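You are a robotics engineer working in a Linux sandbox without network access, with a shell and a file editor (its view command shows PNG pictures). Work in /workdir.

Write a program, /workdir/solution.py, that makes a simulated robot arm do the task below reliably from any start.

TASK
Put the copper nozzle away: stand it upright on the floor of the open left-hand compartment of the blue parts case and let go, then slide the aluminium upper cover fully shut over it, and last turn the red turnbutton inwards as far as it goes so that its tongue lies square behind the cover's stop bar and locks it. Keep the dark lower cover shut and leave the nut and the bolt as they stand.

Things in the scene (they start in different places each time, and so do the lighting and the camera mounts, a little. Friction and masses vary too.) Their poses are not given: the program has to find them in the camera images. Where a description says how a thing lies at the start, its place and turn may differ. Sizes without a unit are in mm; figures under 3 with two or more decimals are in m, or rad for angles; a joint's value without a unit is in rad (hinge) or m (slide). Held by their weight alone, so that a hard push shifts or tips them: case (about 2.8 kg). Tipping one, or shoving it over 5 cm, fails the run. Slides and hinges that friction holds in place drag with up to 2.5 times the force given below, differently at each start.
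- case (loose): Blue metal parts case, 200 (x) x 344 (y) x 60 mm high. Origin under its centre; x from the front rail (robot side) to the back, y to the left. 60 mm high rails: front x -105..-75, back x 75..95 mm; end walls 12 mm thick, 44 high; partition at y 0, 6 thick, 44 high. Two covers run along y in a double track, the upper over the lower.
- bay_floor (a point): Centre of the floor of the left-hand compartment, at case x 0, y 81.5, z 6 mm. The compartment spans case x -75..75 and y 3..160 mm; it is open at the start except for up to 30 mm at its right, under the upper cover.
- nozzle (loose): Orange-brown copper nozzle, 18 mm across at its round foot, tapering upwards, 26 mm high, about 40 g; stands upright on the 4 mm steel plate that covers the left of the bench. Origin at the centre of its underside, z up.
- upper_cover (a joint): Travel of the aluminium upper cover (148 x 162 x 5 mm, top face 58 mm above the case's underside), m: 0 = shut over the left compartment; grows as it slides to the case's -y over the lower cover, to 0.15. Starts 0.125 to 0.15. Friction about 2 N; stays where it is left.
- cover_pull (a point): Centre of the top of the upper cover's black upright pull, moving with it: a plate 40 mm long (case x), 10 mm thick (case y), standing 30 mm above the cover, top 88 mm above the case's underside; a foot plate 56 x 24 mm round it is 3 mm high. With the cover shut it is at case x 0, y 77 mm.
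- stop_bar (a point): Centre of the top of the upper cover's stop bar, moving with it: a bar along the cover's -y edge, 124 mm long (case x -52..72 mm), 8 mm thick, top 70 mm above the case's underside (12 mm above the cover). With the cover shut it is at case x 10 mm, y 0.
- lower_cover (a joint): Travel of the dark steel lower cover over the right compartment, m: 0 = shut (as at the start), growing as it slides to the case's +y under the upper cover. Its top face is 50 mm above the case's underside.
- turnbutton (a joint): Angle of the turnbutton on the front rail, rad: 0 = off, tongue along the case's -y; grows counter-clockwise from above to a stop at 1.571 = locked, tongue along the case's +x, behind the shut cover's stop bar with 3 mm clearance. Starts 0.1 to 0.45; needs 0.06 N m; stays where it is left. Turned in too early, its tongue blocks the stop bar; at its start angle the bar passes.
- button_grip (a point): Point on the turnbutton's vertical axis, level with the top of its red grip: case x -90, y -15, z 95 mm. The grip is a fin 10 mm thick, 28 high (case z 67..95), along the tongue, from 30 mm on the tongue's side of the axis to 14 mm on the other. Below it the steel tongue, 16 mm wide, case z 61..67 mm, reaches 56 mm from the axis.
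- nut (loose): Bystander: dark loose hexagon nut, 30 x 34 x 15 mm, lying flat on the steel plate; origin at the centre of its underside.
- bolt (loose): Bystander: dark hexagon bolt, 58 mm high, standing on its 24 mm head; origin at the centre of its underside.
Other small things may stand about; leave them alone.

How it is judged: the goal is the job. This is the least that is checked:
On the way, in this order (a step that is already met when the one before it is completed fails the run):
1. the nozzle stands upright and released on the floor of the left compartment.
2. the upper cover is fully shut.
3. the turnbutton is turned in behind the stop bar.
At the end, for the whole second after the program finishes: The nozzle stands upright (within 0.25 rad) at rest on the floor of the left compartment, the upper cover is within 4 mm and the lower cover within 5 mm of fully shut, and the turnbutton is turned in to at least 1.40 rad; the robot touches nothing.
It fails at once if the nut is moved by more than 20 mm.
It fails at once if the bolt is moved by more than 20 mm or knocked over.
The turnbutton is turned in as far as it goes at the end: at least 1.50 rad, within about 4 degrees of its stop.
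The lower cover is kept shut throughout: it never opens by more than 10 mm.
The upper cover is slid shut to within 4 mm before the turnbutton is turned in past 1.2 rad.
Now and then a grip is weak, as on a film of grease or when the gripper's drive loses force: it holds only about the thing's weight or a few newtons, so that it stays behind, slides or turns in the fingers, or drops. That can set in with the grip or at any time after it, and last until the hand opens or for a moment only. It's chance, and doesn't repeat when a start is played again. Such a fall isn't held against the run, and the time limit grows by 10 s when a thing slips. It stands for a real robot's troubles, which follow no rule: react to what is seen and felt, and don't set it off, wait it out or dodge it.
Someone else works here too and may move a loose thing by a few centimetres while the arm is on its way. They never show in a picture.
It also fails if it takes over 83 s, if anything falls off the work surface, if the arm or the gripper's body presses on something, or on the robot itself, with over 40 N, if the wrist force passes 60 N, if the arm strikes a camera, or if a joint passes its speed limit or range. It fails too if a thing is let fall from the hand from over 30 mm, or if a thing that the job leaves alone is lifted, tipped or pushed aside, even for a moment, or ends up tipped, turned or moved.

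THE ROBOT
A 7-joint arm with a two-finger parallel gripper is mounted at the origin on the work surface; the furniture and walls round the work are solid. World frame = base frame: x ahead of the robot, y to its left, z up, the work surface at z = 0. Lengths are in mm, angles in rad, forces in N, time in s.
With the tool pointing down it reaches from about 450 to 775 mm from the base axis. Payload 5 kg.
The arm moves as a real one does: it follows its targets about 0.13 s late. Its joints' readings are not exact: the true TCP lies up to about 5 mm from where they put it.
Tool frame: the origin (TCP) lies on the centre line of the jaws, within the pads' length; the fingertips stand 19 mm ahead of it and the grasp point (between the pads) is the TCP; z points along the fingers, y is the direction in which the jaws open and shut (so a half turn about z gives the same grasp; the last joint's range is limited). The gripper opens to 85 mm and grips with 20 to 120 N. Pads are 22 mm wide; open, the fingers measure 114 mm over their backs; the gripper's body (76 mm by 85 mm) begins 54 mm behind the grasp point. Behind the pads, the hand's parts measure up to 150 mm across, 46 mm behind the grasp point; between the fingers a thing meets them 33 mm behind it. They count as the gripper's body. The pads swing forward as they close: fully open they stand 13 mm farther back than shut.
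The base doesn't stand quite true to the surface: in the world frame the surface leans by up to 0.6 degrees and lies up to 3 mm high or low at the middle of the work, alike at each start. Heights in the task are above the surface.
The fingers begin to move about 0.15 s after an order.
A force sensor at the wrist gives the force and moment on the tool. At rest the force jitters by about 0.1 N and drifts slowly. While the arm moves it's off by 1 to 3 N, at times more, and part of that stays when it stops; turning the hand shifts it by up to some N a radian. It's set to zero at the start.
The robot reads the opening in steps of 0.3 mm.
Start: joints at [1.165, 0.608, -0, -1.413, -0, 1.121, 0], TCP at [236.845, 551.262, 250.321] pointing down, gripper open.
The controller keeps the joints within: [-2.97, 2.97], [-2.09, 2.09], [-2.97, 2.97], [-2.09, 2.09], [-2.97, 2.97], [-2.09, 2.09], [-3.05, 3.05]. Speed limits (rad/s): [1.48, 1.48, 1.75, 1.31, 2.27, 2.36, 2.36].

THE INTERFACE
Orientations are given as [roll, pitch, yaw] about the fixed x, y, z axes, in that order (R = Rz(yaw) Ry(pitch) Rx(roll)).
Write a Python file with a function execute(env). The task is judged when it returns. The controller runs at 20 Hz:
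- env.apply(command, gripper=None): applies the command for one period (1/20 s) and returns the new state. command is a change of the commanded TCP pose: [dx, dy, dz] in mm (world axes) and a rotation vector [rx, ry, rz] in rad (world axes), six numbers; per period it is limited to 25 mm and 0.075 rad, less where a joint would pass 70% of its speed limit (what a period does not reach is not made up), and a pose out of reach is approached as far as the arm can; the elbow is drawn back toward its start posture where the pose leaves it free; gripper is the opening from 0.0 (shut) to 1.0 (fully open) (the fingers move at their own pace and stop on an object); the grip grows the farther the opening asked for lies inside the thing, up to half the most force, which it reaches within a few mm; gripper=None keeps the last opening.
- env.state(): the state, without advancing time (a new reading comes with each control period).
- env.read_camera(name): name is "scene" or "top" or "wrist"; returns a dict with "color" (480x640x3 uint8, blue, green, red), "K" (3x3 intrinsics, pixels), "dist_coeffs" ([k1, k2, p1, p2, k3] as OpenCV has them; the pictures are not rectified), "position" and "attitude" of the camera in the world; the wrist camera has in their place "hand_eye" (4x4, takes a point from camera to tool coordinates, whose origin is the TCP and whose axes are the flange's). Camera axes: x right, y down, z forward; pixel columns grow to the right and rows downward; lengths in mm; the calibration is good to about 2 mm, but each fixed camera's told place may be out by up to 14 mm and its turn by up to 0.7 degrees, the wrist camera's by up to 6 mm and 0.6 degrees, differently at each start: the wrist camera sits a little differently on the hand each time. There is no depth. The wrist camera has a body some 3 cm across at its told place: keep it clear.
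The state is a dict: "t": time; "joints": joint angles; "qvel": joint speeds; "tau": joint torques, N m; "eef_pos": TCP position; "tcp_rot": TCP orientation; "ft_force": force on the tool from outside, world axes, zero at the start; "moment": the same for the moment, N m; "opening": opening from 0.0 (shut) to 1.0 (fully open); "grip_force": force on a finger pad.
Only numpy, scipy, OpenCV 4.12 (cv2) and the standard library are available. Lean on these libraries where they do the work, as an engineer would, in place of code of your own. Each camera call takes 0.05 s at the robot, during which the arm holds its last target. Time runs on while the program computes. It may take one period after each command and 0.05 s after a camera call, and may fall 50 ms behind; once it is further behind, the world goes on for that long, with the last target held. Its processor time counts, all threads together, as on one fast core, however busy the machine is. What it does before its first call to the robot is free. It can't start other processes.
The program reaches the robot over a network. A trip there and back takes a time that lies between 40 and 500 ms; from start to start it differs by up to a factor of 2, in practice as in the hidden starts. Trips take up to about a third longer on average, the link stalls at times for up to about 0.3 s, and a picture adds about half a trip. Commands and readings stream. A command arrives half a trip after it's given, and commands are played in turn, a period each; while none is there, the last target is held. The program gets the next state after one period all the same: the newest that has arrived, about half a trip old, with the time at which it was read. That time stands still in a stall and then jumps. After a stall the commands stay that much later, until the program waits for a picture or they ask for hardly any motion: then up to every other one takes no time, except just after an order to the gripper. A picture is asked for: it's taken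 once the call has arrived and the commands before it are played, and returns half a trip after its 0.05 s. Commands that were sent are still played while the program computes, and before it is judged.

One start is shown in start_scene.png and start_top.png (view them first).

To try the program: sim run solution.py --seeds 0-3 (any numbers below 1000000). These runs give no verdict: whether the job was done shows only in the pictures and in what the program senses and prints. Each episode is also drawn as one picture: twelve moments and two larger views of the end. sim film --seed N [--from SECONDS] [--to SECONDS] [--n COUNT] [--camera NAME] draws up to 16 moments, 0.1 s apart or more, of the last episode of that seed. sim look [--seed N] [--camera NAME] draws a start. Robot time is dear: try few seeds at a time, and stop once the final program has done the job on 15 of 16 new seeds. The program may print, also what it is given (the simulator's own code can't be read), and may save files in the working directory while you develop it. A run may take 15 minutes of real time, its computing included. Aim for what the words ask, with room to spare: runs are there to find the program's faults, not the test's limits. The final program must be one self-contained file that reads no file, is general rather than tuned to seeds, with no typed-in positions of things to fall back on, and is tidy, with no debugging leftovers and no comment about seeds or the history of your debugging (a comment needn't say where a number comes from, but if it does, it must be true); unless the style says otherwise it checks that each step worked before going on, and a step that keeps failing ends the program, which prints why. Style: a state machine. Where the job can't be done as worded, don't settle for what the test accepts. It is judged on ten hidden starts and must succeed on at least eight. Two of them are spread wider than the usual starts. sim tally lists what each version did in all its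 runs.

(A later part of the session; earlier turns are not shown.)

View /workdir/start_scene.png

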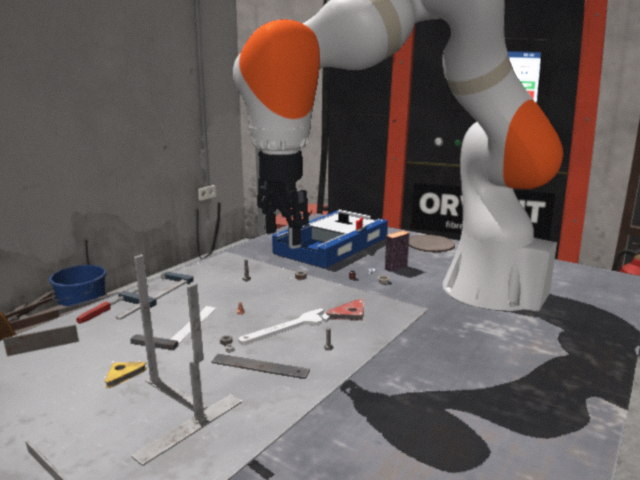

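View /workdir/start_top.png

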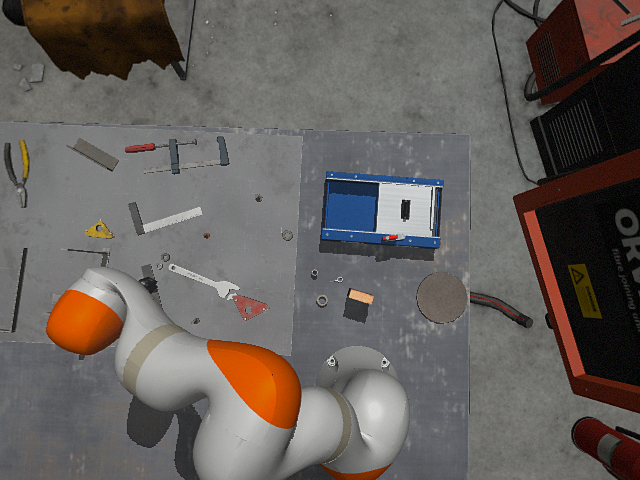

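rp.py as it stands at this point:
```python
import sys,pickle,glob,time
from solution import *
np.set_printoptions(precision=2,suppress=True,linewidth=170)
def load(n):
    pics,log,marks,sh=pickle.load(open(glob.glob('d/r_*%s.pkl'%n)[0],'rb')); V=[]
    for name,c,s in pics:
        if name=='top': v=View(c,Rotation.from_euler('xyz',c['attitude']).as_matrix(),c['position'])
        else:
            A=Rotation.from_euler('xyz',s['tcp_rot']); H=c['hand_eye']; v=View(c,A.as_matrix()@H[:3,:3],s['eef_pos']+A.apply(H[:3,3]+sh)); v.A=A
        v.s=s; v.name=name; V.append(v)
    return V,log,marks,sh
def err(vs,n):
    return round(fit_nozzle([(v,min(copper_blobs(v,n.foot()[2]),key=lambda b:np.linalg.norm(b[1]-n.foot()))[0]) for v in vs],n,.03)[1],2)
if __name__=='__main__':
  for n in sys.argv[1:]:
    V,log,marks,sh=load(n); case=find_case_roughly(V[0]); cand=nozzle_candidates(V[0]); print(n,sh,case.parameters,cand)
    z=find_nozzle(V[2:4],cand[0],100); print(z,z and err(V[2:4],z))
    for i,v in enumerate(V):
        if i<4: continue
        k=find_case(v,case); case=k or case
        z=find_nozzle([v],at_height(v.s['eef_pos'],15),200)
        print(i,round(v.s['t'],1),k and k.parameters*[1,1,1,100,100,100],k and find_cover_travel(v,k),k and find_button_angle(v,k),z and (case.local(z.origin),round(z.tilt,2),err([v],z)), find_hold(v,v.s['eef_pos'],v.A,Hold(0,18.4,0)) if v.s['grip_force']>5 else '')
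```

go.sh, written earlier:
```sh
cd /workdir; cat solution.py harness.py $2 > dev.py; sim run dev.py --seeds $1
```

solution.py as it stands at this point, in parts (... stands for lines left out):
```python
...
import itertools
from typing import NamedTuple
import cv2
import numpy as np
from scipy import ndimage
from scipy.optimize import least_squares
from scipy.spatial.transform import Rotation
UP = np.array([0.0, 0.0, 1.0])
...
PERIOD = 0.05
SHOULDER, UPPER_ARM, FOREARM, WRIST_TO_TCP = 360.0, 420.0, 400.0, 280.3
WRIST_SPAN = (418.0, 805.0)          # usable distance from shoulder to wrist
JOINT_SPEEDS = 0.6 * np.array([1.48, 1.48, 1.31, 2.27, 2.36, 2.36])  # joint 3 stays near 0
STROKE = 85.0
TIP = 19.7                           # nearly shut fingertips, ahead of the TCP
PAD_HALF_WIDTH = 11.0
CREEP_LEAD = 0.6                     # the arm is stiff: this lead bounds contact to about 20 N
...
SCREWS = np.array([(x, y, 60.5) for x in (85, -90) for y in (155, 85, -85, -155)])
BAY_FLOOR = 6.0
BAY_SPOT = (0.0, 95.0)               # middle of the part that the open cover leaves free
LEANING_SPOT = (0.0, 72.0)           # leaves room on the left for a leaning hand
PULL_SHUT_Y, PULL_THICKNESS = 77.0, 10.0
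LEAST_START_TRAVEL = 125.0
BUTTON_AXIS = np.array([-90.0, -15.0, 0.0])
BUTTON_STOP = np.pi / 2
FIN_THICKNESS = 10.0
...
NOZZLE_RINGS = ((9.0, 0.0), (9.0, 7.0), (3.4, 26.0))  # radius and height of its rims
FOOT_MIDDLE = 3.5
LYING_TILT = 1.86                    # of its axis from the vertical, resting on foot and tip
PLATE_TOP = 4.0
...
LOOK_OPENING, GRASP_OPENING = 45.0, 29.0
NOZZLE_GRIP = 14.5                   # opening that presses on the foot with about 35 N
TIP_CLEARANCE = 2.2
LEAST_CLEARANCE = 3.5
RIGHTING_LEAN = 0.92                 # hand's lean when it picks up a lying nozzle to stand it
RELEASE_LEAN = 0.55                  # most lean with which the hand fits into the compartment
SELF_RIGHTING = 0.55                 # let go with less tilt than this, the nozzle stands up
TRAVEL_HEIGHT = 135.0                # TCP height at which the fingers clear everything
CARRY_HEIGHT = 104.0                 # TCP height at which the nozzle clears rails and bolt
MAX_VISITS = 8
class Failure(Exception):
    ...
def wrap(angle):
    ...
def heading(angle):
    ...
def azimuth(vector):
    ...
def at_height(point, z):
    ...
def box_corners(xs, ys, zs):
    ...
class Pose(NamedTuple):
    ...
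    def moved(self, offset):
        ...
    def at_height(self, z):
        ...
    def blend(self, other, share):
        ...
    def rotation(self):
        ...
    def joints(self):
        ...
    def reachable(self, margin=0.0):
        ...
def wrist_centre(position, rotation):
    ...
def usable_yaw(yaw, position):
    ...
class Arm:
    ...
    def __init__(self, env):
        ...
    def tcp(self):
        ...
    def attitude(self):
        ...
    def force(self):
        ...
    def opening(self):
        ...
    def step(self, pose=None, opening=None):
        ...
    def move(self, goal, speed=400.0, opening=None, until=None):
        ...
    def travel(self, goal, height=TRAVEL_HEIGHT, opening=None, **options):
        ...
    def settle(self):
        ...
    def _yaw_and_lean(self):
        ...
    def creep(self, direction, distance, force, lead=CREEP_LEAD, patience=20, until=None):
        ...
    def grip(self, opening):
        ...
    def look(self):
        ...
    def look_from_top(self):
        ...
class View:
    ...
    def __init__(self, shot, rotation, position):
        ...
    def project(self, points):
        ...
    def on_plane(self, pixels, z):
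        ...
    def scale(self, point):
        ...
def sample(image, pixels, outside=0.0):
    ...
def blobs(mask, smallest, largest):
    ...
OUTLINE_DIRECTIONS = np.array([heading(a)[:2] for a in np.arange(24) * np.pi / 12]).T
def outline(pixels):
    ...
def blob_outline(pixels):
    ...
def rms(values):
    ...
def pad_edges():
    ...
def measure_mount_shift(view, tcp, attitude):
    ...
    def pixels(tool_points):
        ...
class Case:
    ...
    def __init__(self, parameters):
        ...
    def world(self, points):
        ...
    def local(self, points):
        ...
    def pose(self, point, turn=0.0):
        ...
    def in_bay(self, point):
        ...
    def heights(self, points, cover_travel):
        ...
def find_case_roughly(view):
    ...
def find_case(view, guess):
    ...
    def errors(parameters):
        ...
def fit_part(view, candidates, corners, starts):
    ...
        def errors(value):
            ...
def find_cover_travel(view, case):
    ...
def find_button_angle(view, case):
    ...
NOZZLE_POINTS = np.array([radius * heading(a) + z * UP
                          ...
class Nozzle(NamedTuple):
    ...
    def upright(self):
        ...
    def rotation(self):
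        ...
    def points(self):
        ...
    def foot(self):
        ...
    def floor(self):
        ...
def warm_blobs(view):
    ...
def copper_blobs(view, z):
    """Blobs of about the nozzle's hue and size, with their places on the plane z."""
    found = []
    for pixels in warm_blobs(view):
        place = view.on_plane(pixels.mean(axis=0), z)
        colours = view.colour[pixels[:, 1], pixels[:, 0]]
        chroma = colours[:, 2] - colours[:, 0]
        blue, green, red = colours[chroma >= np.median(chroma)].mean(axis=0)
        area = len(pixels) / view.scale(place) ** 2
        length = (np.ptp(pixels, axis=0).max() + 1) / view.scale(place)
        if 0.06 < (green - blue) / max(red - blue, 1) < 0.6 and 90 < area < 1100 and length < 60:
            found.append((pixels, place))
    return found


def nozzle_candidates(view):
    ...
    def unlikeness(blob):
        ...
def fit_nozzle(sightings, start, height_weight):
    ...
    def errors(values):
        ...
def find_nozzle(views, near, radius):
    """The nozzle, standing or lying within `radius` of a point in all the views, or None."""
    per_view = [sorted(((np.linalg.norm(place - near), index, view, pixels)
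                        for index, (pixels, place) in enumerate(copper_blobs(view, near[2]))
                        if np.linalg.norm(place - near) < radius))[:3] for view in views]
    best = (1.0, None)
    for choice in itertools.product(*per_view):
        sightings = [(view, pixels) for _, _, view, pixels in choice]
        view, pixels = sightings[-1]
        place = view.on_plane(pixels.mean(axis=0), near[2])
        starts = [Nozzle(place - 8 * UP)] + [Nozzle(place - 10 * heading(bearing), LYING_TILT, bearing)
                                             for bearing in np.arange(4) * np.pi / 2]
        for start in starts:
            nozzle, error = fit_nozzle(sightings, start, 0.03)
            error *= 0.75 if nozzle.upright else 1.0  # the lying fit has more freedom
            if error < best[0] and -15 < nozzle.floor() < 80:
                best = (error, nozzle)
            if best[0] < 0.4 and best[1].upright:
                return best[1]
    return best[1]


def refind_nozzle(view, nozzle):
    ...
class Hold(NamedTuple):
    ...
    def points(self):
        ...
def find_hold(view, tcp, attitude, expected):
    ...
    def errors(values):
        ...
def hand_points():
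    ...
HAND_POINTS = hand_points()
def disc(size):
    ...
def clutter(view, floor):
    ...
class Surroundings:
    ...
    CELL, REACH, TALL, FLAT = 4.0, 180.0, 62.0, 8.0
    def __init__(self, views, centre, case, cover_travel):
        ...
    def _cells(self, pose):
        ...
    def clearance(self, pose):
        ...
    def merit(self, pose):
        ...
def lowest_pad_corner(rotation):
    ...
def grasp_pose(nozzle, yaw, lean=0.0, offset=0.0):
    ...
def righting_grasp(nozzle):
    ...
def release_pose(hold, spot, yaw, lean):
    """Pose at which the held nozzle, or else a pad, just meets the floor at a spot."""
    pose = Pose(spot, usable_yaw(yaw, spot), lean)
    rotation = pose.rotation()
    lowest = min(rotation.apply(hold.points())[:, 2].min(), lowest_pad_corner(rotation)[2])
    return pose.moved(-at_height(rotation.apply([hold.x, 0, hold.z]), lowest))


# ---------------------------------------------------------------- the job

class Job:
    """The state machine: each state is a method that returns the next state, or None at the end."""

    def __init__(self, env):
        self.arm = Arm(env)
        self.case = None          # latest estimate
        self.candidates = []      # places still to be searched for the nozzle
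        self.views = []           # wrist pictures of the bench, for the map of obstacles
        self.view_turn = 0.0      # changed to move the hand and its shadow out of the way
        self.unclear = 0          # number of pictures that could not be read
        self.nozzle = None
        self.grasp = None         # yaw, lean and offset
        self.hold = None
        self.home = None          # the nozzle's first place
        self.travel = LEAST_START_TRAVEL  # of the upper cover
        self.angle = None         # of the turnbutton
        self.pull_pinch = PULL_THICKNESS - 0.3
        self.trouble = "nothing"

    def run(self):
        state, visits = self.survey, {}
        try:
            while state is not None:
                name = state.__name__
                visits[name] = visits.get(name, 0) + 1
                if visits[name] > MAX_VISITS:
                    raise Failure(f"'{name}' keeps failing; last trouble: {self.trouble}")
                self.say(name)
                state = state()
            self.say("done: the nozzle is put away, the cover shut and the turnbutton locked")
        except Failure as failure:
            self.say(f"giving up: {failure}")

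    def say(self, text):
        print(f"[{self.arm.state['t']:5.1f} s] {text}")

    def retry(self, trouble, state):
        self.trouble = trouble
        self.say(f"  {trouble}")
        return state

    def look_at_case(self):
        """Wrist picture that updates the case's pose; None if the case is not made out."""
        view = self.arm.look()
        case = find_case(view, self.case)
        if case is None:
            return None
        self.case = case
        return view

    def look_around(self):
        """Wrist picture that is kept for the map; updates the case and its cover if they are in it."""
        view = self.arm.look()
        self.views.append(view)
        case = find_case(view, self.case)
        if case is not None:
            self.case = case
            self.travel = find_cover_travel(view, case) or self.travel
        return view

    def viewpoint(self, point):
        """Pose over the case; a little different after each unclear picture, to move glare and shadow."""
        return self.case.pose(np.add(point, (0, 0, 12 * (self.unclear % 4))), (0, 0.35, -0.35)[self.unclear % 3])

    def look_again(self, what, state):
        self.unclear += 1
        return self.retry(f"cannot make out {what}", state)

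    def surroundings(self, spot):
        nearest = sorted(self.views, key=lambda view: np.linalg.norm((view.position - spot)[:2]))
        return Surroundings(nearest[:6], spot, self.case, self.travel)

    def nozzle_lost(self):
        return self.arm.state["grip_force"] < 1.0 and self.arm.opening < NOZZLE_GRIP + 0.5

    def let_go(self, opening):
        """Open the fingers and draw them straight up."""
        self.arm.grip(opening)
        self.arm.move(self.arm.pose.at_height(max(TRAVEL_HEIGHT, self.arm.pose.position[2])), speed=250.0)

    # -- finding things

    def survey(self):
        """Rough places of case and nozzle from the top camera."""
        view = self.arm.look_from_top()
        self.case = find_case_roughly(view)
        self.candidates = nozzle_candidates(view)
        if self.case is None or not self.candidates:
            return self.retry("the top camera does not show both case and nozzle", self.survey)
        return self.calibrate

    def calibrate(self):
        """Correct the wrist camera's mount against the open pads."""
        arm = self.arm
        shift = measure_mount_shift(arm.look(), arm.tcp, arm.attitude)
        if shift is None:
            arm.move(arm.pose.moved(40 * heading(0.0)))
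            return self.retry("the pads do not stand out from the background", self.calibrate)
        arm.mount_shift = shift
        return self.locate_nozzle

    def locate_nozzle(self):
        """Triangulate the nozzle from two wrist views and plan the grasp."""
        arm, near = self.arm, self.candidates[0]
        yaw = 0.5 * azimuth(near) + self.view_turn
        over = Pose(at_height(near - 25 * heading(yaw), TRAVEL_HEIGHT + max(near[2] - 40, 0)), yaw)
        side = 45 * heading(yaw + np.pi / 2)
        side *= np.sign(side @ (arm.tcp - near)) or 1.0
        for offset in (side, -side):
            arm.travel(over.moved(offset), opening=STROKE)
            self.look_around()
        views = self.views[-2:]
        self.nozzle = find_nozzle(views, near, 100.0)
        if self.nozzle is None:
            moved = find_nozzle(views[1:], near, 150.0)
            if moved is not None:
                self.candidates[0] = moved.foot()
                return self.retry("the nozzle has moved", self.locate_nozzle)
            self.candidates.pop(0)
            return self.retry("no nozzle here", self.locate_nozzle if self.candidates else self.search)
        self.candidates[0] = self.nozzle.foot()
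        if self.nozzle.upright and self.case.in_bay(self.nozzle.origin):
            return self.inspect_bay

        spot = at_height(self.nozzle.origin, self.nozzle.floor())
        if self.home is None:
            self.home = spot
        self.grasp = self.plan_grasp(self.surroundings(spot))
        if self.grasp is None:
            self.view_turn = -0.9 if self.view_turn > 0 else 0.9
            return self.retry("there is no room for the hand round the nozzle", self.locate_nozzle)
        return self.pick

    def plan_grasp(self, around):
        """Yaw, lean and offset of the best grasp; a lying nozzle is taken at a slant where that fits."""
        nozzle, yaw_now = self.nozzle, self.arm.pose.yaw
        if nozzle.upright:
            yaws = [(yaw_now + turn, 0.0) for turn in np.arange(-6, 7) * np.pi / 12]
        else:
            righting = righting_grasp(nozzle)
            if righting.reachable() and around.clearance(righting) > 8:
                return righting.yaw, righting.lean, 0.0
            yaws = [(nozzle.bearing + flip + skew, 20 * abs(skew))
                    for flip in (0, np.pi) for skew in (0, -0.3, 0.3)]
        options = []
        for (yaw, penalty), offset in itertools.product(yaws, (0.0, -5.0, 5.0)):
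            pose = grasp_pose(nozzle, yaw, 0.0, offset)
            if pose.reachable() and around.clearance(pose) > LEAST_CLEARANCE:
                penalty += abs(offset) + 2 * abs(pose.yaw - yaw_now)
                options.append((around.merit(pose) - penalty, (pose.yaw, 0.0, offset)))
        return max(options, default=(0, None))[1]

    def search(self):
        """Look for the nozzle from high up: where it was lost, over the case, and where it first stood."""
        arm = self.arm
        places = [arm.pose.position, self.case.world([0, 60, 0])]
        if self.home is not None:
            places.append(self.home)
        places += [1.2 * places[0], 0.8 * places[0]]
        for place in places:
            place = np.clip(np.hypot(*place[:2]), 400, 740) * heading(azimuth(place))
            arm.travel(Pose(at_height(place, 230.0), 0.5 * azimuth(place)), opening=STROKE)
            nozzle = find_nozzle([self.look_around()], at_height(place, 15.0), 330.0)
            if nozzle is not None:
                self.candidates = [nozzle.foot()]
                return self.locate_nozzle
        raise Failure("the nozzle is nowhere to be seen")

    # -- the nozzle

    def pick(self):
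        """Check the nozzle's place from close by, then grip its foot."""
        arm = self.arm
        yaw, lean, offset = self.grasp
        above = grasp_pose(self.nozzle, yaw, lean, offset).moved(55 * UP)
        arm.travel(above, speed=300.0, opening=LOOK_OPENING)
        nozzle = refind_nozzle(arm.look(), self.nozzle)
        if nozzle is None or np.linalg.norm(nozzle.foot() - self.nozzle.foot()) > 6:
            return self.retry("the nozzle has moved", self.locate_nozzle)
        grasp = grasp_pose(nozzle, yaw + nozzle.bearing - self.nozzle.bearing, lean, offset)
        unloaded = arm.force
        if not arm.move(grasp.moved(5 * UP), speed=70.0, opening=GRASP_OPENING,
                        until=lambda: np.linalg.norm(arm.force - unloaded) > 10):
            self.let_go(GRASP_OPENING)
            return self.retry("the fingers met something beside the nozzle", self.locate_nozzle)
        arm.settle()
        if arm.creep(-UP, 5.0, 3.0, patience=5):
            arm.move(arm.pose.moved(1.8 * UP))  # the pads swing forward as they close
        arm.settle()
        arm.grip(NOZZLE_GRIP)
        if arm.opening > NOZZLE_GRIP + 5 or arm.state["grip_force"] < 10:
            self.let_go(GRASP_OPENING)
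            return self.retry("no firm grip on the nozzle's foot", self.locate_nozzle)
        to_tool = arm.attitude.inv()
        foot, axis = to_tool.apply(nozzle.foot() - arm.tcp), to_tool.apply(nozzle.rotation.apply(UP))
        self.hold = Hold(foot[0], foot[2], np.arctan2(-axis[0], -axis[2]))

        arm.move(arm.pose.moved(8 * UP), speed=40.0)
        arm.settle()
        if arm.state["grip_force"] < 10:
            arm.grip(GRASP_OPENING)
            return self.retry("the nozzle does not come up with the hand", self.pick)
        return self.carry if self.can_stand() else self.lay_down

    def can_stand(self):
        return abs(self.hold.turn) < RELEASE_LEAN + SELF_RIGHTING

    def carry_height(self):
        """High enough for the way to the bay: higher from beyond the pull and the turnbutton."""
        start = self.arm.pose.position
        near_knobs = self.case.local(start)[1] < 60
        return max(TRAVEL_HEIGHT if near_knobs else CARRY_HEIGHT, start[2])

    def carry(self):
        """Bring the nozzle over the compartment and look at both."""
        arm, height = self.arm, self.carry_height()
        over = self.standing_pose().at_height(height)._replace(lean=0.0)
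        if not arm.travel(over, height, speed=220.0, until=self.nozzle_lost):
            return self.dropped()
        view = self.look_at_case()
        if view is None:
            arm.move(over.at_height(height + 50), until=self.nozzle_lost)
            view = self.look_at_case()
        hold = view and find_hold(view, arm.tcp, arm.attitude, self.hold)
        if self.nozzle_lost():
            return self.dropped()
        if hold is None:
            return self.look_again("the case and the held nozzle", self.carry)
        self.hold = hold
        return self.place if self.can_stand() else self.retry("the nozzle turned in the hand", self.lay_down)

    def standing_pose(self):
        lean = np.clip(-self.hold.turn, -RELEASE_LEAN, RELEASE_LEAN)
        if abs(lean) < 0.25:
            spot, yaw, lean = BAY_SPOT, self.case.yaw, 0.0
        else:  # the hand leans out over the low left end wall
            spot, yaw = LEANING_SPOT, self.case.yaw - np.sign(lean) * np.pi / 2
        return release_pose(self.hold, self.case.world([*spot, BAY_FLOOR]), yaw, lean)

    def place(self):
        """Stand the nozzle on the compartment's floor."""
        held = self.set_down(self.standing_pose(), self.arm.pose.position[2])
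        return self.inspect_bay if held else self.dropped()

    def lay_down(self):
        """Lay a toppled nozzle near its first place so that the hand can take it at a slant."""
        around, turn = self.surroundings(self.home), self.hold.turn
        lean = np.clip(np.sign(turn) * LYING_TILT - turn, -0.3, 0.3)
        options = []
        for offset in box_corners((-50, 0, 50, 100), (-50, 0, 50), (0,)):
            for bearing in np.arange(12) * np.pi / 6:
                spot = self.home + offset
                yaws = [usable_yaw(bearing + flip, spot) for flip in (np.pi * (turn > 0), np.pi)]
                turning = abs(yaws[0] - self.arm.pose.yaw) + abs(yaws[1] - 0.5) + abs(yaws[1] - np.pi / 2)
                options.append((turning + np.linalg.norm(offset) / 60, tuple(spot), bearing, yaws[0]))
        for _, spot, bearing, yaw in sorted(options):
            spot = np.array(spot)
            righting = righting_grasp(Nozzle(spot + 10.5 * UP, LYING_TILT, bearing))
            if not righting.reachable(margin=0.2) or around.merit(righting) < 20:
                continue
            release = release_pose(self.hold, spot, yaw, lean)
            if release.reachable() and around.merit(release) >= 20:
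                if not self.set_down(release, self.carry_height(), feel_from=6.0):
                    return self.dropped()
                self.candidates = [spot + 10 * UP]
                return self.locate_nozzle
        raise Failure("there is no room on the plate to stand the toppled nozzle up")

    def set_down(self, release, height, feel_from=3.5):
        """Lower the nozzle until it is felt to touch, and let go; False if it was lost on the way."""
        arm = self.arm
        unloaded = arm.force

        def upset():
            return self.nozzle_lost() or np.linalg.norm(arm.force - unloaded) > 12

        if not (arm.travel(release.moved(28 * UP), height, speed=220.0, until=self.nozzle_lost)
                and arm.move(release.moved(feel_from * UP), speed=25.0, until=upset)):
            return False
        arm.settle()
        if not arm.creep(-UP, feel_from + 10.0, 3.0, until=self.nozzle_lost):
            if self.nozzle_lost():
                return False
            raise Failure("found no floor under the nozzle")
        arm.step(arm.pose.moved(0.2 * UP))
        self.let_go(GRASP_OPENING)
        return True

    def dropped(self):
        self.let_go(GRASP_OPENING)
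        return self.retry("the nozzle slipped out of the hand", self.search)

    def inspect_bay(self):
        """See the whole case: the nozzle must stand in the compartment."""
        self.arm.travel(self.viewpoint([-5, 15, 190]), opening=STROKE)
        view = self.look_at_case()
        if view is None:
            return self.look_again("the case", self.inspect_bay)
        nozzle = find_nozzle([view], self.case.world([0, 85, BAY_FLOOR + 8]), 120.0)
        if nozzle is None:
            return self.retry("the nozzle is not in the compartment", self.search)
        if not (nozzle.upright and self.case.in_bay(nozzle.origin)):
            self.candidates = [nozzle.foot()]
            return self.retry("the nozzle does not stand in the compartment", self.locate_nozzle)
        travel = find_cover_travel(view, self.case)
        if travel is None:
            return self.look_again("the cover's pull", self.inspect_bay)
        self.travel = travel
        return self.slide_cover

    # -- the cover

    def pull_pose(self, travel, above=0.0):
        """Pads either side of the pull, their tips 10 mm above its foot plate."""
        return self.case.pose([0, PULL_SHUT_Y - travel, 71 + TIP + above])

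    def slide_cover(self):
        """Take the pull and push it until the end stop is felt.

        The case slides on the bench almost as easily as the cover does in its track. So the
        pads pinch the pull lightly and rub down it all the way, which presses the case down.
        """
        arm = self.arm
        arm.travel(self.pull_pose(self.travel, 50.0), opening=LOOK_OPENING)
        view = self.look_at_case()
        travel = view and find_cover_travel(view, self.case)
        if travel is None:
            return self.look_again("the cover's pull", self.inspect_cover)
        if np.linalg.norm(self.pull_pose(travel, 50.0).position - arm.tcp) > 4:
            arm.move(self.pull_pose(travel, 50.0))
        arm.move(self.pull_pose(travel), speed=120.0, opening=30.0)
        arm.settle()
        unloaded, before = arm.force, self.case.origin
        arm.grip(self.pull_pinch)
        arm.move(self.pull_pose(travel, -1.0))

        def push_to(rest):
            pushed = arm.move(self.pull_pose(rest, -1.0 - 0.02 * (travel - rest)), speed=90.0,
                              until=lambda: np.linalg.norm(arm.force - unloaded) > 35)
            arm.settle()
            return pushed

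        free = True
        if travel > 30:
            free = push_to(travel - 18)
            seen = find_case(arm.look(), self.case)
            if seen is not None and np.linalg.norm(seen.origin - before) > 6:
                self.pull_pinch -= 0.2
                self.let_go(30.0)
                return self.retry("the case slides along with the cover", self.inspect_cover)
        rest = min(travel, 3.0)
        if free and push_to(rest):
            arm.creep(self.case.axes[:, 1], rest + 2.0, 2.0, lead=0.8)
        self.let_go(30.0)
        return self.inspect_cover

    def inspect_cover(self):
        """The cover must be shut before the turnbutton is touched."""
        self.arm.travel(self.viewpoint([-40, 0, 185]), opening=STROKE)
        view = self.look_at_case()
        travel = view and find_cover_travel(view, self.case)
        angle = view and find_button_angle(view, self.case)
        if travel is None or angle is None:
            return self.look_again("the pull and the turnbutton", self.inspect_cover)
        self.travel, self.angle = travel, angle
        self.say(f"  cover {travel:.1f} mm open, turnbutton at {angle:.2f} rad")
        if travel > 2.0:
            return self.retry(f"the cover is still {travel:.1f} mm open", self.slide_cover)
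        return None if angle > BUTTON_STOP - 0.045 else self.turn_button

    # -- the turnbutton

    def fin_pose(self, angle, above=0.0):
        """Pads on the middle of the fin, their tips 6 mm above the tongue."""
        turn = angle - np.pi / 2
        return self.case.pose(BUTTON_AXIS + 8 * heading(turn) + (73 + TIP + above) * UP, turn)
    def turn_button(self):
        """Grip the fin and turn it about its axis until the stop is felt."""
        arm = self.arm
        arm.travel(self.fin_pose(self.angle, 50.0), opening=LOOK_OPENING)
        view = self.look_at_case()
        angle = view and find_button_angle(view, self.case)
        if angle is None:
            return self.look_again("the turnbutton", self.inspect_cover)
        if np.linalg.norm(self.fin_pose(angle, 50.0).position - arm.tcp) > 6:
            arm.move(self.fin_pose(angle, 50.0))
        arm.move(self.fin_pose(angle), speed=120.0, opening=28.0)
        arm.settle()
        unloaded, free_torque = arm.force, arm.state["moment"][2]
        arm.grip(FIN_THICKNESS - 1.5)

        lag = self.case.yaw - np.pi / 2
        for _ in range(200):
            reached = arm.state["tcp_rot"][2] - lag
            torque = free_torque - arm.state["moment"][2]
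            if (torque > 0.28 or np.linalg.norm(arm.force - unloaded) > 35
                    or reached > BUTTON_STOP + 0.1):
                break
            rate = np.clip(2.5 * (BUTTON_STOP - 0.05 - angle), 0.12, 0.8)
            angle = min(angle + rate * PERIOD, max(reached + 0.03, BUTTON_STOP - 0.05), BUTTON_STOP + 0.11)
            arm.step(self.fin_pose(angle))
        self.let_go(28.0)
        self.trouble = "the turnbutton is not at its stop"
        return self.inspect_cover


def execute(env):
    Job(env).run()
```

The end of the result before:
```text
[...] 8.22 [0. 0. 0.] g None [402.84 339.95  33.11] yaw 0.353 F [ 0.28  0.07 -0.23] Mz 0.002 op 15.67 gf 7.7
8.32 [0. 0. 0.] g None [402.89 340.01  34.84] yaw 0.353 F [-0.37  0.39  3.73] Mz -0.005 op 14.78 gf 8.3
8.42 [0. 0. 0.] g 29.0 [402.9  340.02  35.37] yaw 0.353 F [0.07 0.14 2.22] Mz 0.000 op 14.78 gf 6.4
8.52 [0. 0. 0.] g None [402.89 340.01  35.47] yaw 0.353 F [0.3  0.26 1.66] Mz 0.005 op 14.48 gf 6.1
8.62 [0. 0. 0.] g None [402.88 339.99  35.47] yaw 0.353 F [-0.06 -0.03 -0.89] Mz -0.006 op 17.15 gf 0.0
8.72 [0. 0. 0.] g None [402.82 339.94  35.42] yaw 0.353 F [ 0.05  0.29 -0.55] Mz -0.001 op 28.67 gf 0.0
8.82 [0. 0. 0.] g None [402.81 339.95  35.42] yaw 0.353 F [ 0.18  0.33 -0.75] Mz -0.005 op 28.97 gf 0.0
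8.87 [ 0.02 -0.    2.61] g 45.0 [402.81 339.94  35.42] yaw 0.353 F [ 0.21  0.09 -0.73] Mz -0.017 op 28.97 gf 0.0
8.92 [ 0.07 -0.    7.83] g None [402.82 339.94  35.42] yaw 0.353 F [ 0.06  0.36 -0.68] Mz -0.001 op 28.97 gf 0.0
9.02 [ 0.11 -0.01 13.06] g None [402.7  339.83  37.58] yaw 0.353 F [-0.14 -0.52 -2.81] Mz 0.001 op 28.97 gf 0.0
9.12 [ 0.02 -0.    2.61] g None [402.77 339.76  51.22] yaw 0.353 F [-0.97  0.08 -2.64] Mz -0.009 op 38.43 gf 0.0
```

```bash
cd /workdir; cat > t13.py <<'E'
from rp import *
rows=[]
for f in sorted(glob.glob('d/r_*'))[4:]:
    try: V,log,marks,sh=load(f[-14:-4])
    except Exception as e: continue
    c=nozzle_candidates(V[0]); z=find_nozzle(V[2:4],c[0],100)
    print(f[-8:-4],len(c),z and (np.round(z.origin-c[0]),err(V[2:4],z)),end=' | ')
    for i,v in enumerate(V[1:12]):
        if v.s['grip_force']>1: continue
        for p,place in copper_blobs(v,15):
            best=min([fit_nozzle([(v,p)],s,.03) for s in [Nozzle(place-8*UP)]+[Nozzle(place-10*heading(b),LYING_TILT,b) for b in np.arange(4)*np.pi/2]],key=lambda r:r[1])
            col=v.colour[p[:,1],p[:,0]]; ch=col[:,2]-col[:,0]; b,g,r=col[ch>=np.median(ch)].mean(0)
            if best[1]<1.35 and -15<best[0].floor()<80:
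                u,w=p.mean(0).astype(int); im=cv2.getRectSubPix(v.colour.astype(np.uint8),(50,50),(float(u),float(w)))
                rows.append((best[1],(g-b)/(r-b),r,im))
rows.sort(key=lambda r:-r[0]); print(len(rows)); ims=[]
for e,h,r,im in rows[:72]:
    im=cv2.resize(im,(150,150),interpolation=0); cv2.putText(im,'%.2f h%.2f %d'%(e,h,r),(2,14),0,.5,(0,255,0),1); ims.append(im)
cv2.imwrite('m.png',np.vstack([np.hstack(ims[i:i+12]) for i in range(0,72,12)]))
print(np.percentile([r[1] for r in rows if r[0]<.45],[0,1,50,100]))
E
python3 t13.py
```

View /workdir/m.png

```text
4789 1 (array([  9.,  -2., -10.]), 0.35) | 4971 1 (array([ 1.,  9., -6.]), 0.32) | 5359 1 (array([ 1.,  7., -7.]), 0.52) | 6186 1 None | 1518 1 (array([ 1., -2., -7.]), 0.29) | 1678 1 (array([19.,  4., -8.]), 0.38) | 1717 1 (array([-34., -12.,  -8.]), 0.57) | 1808 1 (array([ 9., 23., -7.]), 0.43) | 1477 1 (array([ 1., -4., -6.]), 0.29) | 1747 1 (array([-3., -7., -8.]), 0.4) | 1846 1 (array([  5., -10.,  -7.]), 0.28) | 2013 1 None | 5406 1 (array([ 1., -4., -6.]), 0.33) | 5555 1 (array([-31., -34.,  -9.]), 0.43) | 5652 1 (array([  5., -10.,  -7.]), 0.37) | 5737 1 (array([-3., -7., -8.]), 0.39) | 8003 1 (array([26., 12., -7.]), 0.44) | 8004 1 (array([15., -6., -8.]), 0.51) | 8006 1 (array([29., 11., -8.]), 0.41) | 8062 1 (array([ -9., -11.,  -8.]), 0.56) | 6461 1 (array([-17.,  34.,  -8.]), 0.3) | 0984 1 (array([-14., -13.,  -9.]), 0.31) | 2920 1 (array([ 2.,  7., -7.]), 0.33) | 8651 1 (array([18., 29., -7.]), 0.44) | 245
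[0.19 0.19 0.32 0.39]
```

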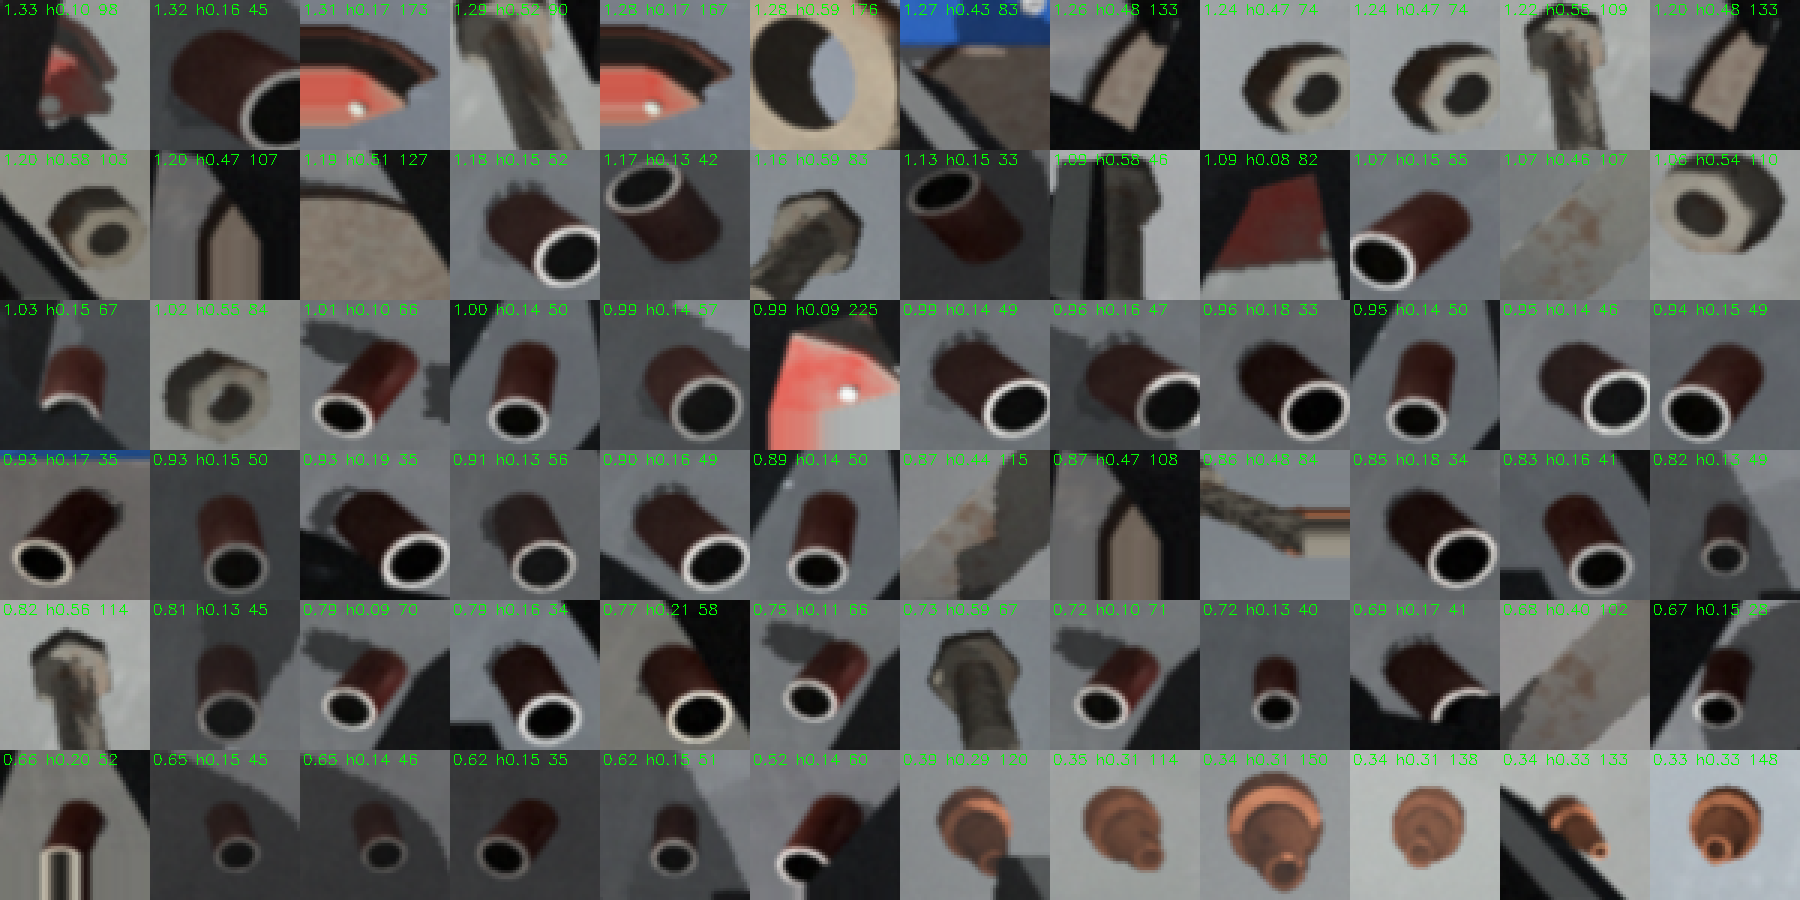

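```bash
cd /workdir; python3 - <<'E'
s=open('solution.py').read()
def rep(a,b):
    global s
    assert a in s, a
    s=s.replace(a,b)
def span(a,b,new):
    global s
    i=s.index(a); j=s.index(b,i); s=s[:i]+new+s[j:]
rep("""        if 0.06 < (green - blue) / max(red - blue, 1) < 0.6 and 90 < area < 1100 and length < 60:
""","""        surround = cv2.getRectSubPix(view.warmth, (61, 61), tuple(pixels.mean(axis=0)))
        least_hue = 0.06 if np.median(surround) < -0.25 else 0.22  # blue glare turns copper pink
        hue = (green - blue) / max(red - blue, 1)
        if least_hue < hue < 0.45 and 90 < area < 1100 and length < 60:
""")
rep("    best = (1.0, None)\n    for choice","    best = (0.55 if len(views) == 1 else 1.0, None)\n    for choice")
rep("if best[0] < 0.4 and best[1].upright:","if best[0] < 0.3 and best[1].upright:")
rep("""        self.candidates = nozzle_candidates(view)
        if self.case is None or not self.candidates:
            return self.retry("the top camera does not show both case and nozzle", self.survey)
""","""        self.candidates = nozzle_candidates(view)
        if self.case is None:
            return self.retry("the top camera does not show the case", self.survey)
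""")
rep("""        arm.mount_shift = shift
        return self.locate_nozzle
""","""        arm.mount_shift = shift
        return self.locate_nozzle if self.candidates else self.search
""")
span('        """Look for the nozzle from high up',"        for place in places:",'''        """Look for the nozzle from high up: where it was lost, over the case, then all over the left."""
        arm = self.arm
        places = [] if self.home is None else [arm.pose.position, self.case.world([0, 60, 0])]
        places += [radius * heading(angle) for radius, angle in
                   ((450, 0.85), (680, 0.75), (680, 0.35), (450, 0.35), (450, -0.1), (680, -0.1))]
''')
rep("""                spot = self.home + offset
""","""                spot = self.home + offset
""")
rep("""        for offset in box_corners((-50, 0, 50, 100), (-50, 0, 50), (0,)):
            for bearing""","""        for offset in box_corners((-50, 0, 50, 100), (-30, 0, 50), (0,)):
            if offset[0] > 0 and self.home[0] + offset[0] > 620:  # keep away from the bench's far edge
                continue
            for bearing""")
span("        lag = self.case.yaw - np.pi / 2","def execute",'''        for _ in range(200):
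            reached = wrap(arm.state["tcp_rot"][2] - self.case.yaw + np.pi / 2)
            torque = free_torque - arm.state["moment"][2]
            at_stop = reached > BUTTON_STOP + 0.1 or (reached > BUTTON_STOP - 0.15 and torque > 0.28)
            if at_stop or torque > 0.6 or np.linalg.norm(arm.force - unloaded) > 35:
                break
            rate = np.clip(2.5 * (BUTTON_STOP - 0.05 - angle), 0.12, 0.8)
            limit = np.clip(reached + 0.03, BUTTON_STOP - 0.05, BUTTON_STOP + 0.12)
            angle = min(angle + rate * PERIOD, limit)
            arm.step(self.fin_pose(angle))
        self.let_go()
        return self.inspect_button

    def inspect_button(self):
        """The tongue must lie square behind the bar of the shut cover."""
        if not self.read_lock():
            return self.look_again("the pull and the turnbutton", self.inspect_button)
        if self.travel > 3.5:
            raise Failure("the cover has come open behind the turnbutton")
        if self.angle < BUTTON_STOP - 0.04:
            return self.retry("the turnbutton is short of its stop", self.turn_button)
        return None


''')
span("    def inspect_cover(self):","    # -- the turnbutton",'''    def read_lock(self):
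        """Measure the cover's travel and the turnbutton's angle; False if the picture is unclear."""
        self.arm.travel(self.viewpoint([-40, 0, 185]), opening=STROKE)
        view = self.look_at_case()
        travel = view and find_cover_travel(view, self.case)
        angle = view and find_button_angle(view, self.case)
        if travel is None or angle is None:
            return False
        self.travel, self.angle = travel, angle
        self.say(f"  cover {travel:.1f} mm open, turnbutton at {angle:.2f} rad")
        return True

    def inspect_cover(self):
        """The cover must be shut before the turnbutton is touched."""
        if not self.read_lock():
            return self.look_again("the pull and the turnbutton", self.inspect_cover)
        if self.travel > 2.0:
            return self.retry("the cover is not shut", self.slide_cover)
        return self.turn_button

''')
rep("""            return self.look_again("the turnbutton", self.inspect_cover)
        if np.linalg.norm(self.fin_pose(angle, 50.0).position - arm.tcp) > 6:
            arm.move(self.fin_pose(angle, 50.0))
        arm.move(self.fin_pose(angle), speed=120.0, opening=28.0)
""","""            return self.look_again("the turnbutton", self.inspect_cover)
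        if np.linalg.norm(self.fin_pose(angle, 50.0).position - arm.tcp) > 4:
            arm.move(self.fin_pose(angle, 50.0))
        arm.move(self.fin_pose(angle), speed=120.0, opening=GRASP_OPENING)
""")
s=s.replace("opening=30.0","opening=GRASP_OPENING").replace("self.let_go(30.0)","self.let_go()").replace("self.let_go(GRASP_OPENING)","self.let_go()")
span("    def let_go(self, opening):","    # -- finding things",'''    def let_go(self):
        """Open the fingers and draw them straight up."""
        arm = self.arm
        arm.grip(GRASP_OPENING)
        arm.move(arm.pose.at_height(max(TRAVEL_HEIGHT, arm.pose.position[2])), speed=250.0)

''')
open('solution.py','w').write(s)
E
python3 - <<'E'
import os; os.chdir('/workdir')
import sys; sys.path.insert(0,'.')
from rp import *
for f in sorted(glob.glob('d/r_*'))[4:]:
    V,log,marks,sh=load(f[-14:-4]); v=V[0]; c=nozzle_candidates(v)
    p=min(copper_blobs(v,14),key=lambda b:np.linalg.norm(b[1]-c[0]))[0]; col=v.colour[p[:,1],p[:,0]]; ch=col[:,2]-col[:,0]; b,g,r=col[ch>=np.median(ch)].mean(0)
    print(len(c),round((g-b)/(r-b),2),round(v.warmth[p[:,1],p[:,0]].max(),2),len(p),find_nozzle(V[2:4],c[0],100) is not None,end=' | ')
E
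cat > hook_bay.py <<'E'
def HOOK(j):
    # topple the nozzle inside the bay on the first placing
    orig=j.place; st={'n':0}
    def place():
        st['n']+=1
        if st['n']>1: return orig()
        a=j.arm; rng=np.random.default_rng(int(abs(a.state['tau'][0])*1e6))
        a.move(a.pose.moved(np.r_[rng.uniform(-15,15,2),-25])._replace(yaw=a.pose.yaw+rng.uniform(-1,1),lean=0.5))
        a.move(a.pose.moved([20,0,0]),opening=22)
        return j.dropped()
    j.place=place
E
time ./go.sh 24-27 hook_bay.py
```

```text
1 0.34 0.41 30 True | 1 0.29 0.3 28 True | 1 0.33 0.41 28 True | 1 0.32 0.44 29 False | 1 0.31 0.32 28 True | 1 0.33 0.37 29 True | 1 0.35 0.42 27 True | 1 0.36 0.45 31 True | 1 0.3 0.29 29 True | 1 0.33 0.41 28 True | 1 0.33 0.4 28 True | 1 0.32 0.31 27 False | 1 0.3 0.29 29 True | 1 0.32 0.31 27 True | 1 0.33 0.4 28 True | 1 0.33 0.41 28 True | 1 0.34 0.42 27 True | 1 0.34 0.34 28 True | 1 0.33 0.39 28 True | 1 0.31 0.3 27 True | 1 0.32 0.38 28 True | 1 0.28 0.29 28 True | 1 0.32 0.42 28 True | 1 0.34 0.45 28 True | seed 24: ran (40.4 s, 0.59 s of it while the program computed)
  peaks (forces smoothed over 0.04 s; joint_speed as a share of its limit): {'wrist_N': 17.2, 'joint_speed': 0.49}; upsets: ['nozzle was moved 35 mm at 1.1 s']
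  printed:
    d/r_9218247961.pkl
    [  0.0 s] survey
    [  0.0 s] calibrate
    [  0.4 s] locate_nozzle
    [  3.0 s] pick
    [  8.7 s] carry
    [ 12.2 s] place
    [ 15.0 s]   the nozzle slipped out of the hand
    [ 15.0 s] search
    [ 17.0 s] locate_nozzle
    [ 19.0 s] inspect_bay
    [ 20.4 s] slide_cover
    [ 29.6 s] inspect_cover
    [ 30.7 s]   cover 0.3 mm open, turnbutton at 0.23 rad
    [ 30.7 s] turn_button
    [ 38.0 s] inspect_button
    [ 39.0 s]   cover 0.3 mm open, turnbutton at 1.57 rad
    [ 39.0 s] done: the nozzle is put away, the cover shut and the turnbutton locked
seed 25: ran (41.37 s, 0.72 s of it while the program computed)
  peaks (forces smoothed over 0.04 s; joint_speed as a share of its limit): {'wrist_N': 18.27, 'joint_speed': 0.61}
  printed:
    d/r_9218248034.pkl
    [  0.0 s] survey
    [  0.0 s] calibrate
    [  0.4 s] locate_nozzle
    [  3.3 s] pick
    [  9.8 s] carry
    [ 12.3 s] place
    [ 15.9 s]   the nozzle slipped out of the hand
    [ 15.9 s] search
    [ 17.5 s] locate_nozzle
    [ 19.6 s] inspect_bay
    [ 20.8 s] slide_cover
    [ 29.2 s] inspect_cover
    [ 30.3 s]   cover 0.3 mm open, turnbutton at 0.19 rad
    [ 30.3 s] turn_button
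    [ 38.6 s] inspect_button
    [ 39.9 s]   cover 0.2 mm open, turnbutton at 1.57 rad
    [ 39.9 s] done: the nozzle is put away, the cover shut and the turnbutton locked
seed 26: ran (39.78 s, 0.47 s of it while the program computed)
  peaks (forces smoothed over 0.04 s; joint_speed as a share of its limit): {'wrist_N': 21.08, 'joint_speed': 0.47}
  printed:
    d/r_9218248140.pkl
    [  0.0 s] survey
    [  0.0 s] calibrate
    [  0.4 s] locate_nozzle
    [  3.2 s] pick
    [  9.4 s] carry
    [ 12.4 s] place
    [ 15.3 s]   the nozzle slipped out of the hand
    [ 15.3 s] search
    [ 17.5 s] locate_nozzle
    [ 19.5 s] inspect_bay
    [ 20.4 s] slide_cover
    [ 28.7 s] inspect_cover
    [ 30.0 s]   cover 0.3 mm open, turnbutton at 0.42 rad
    [ 30.0 s] turn_button
    [ 37.3 s] inspect_button
    [ 38.4 s]   cover 0.2 mm open, turnbutton at 1.57 rad
    [ 38.4 s] done: the nozzle is put away, the cover shut and the turnbutton locked
seed 27: ran (43.75 s, 0.48 s of it while the program computed)
  peaks (forces smoothed over 0.04 s; joint_speed as a share of its limit): {'wrist_N': 19.93, 'joint_speed': 0.61}; upsets: ['nozzle was moved 32 mm at 1.0 s']
  printed:
    d/r_9218247976.pkl
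    [  0.0 s] survey
    [  0.0 s] calibrate
    [  0.3 s] locate_nozzle
    [  3.0 s] pick
    [  9.5 s] carry
    [ 13.0 s] place
    [ 17.7 s]   the nozzle slipped out of the hand
    [ 17.7 s] search
    [ 19.6 s] locate_nozzle
    [ 21.8 s] inspect_bay
    [ 22.7 s] slide_cover
    [ 31.5 s] inspect_cover
    [ 32.6 s]   cover -0.0 mm open, turnbutton at 0.37 rad
    [ 32.6 s] turn_button
    [ 41.1 s] inspect_button
    [ 42.3 s]   cover 0.1 mm open, turnbutton at 1.57 rad
    [ 42.3 s] done: the nozzle is put away, the cover shut and the turnbutton locked
seed 24 drawn, picture: /workdir/pics/film_39_24.png
seed 25 drawn, picture: /workdir/pics/film_39_25.png
seed 26 drawn, picture: /workdir/pics/film_39_26.png
seed 27 drawn, picture: /workdir/pics/film_39_27.png
4 run

real	2m13.135s
user	0m0.052s
sys	0m0.019s
```

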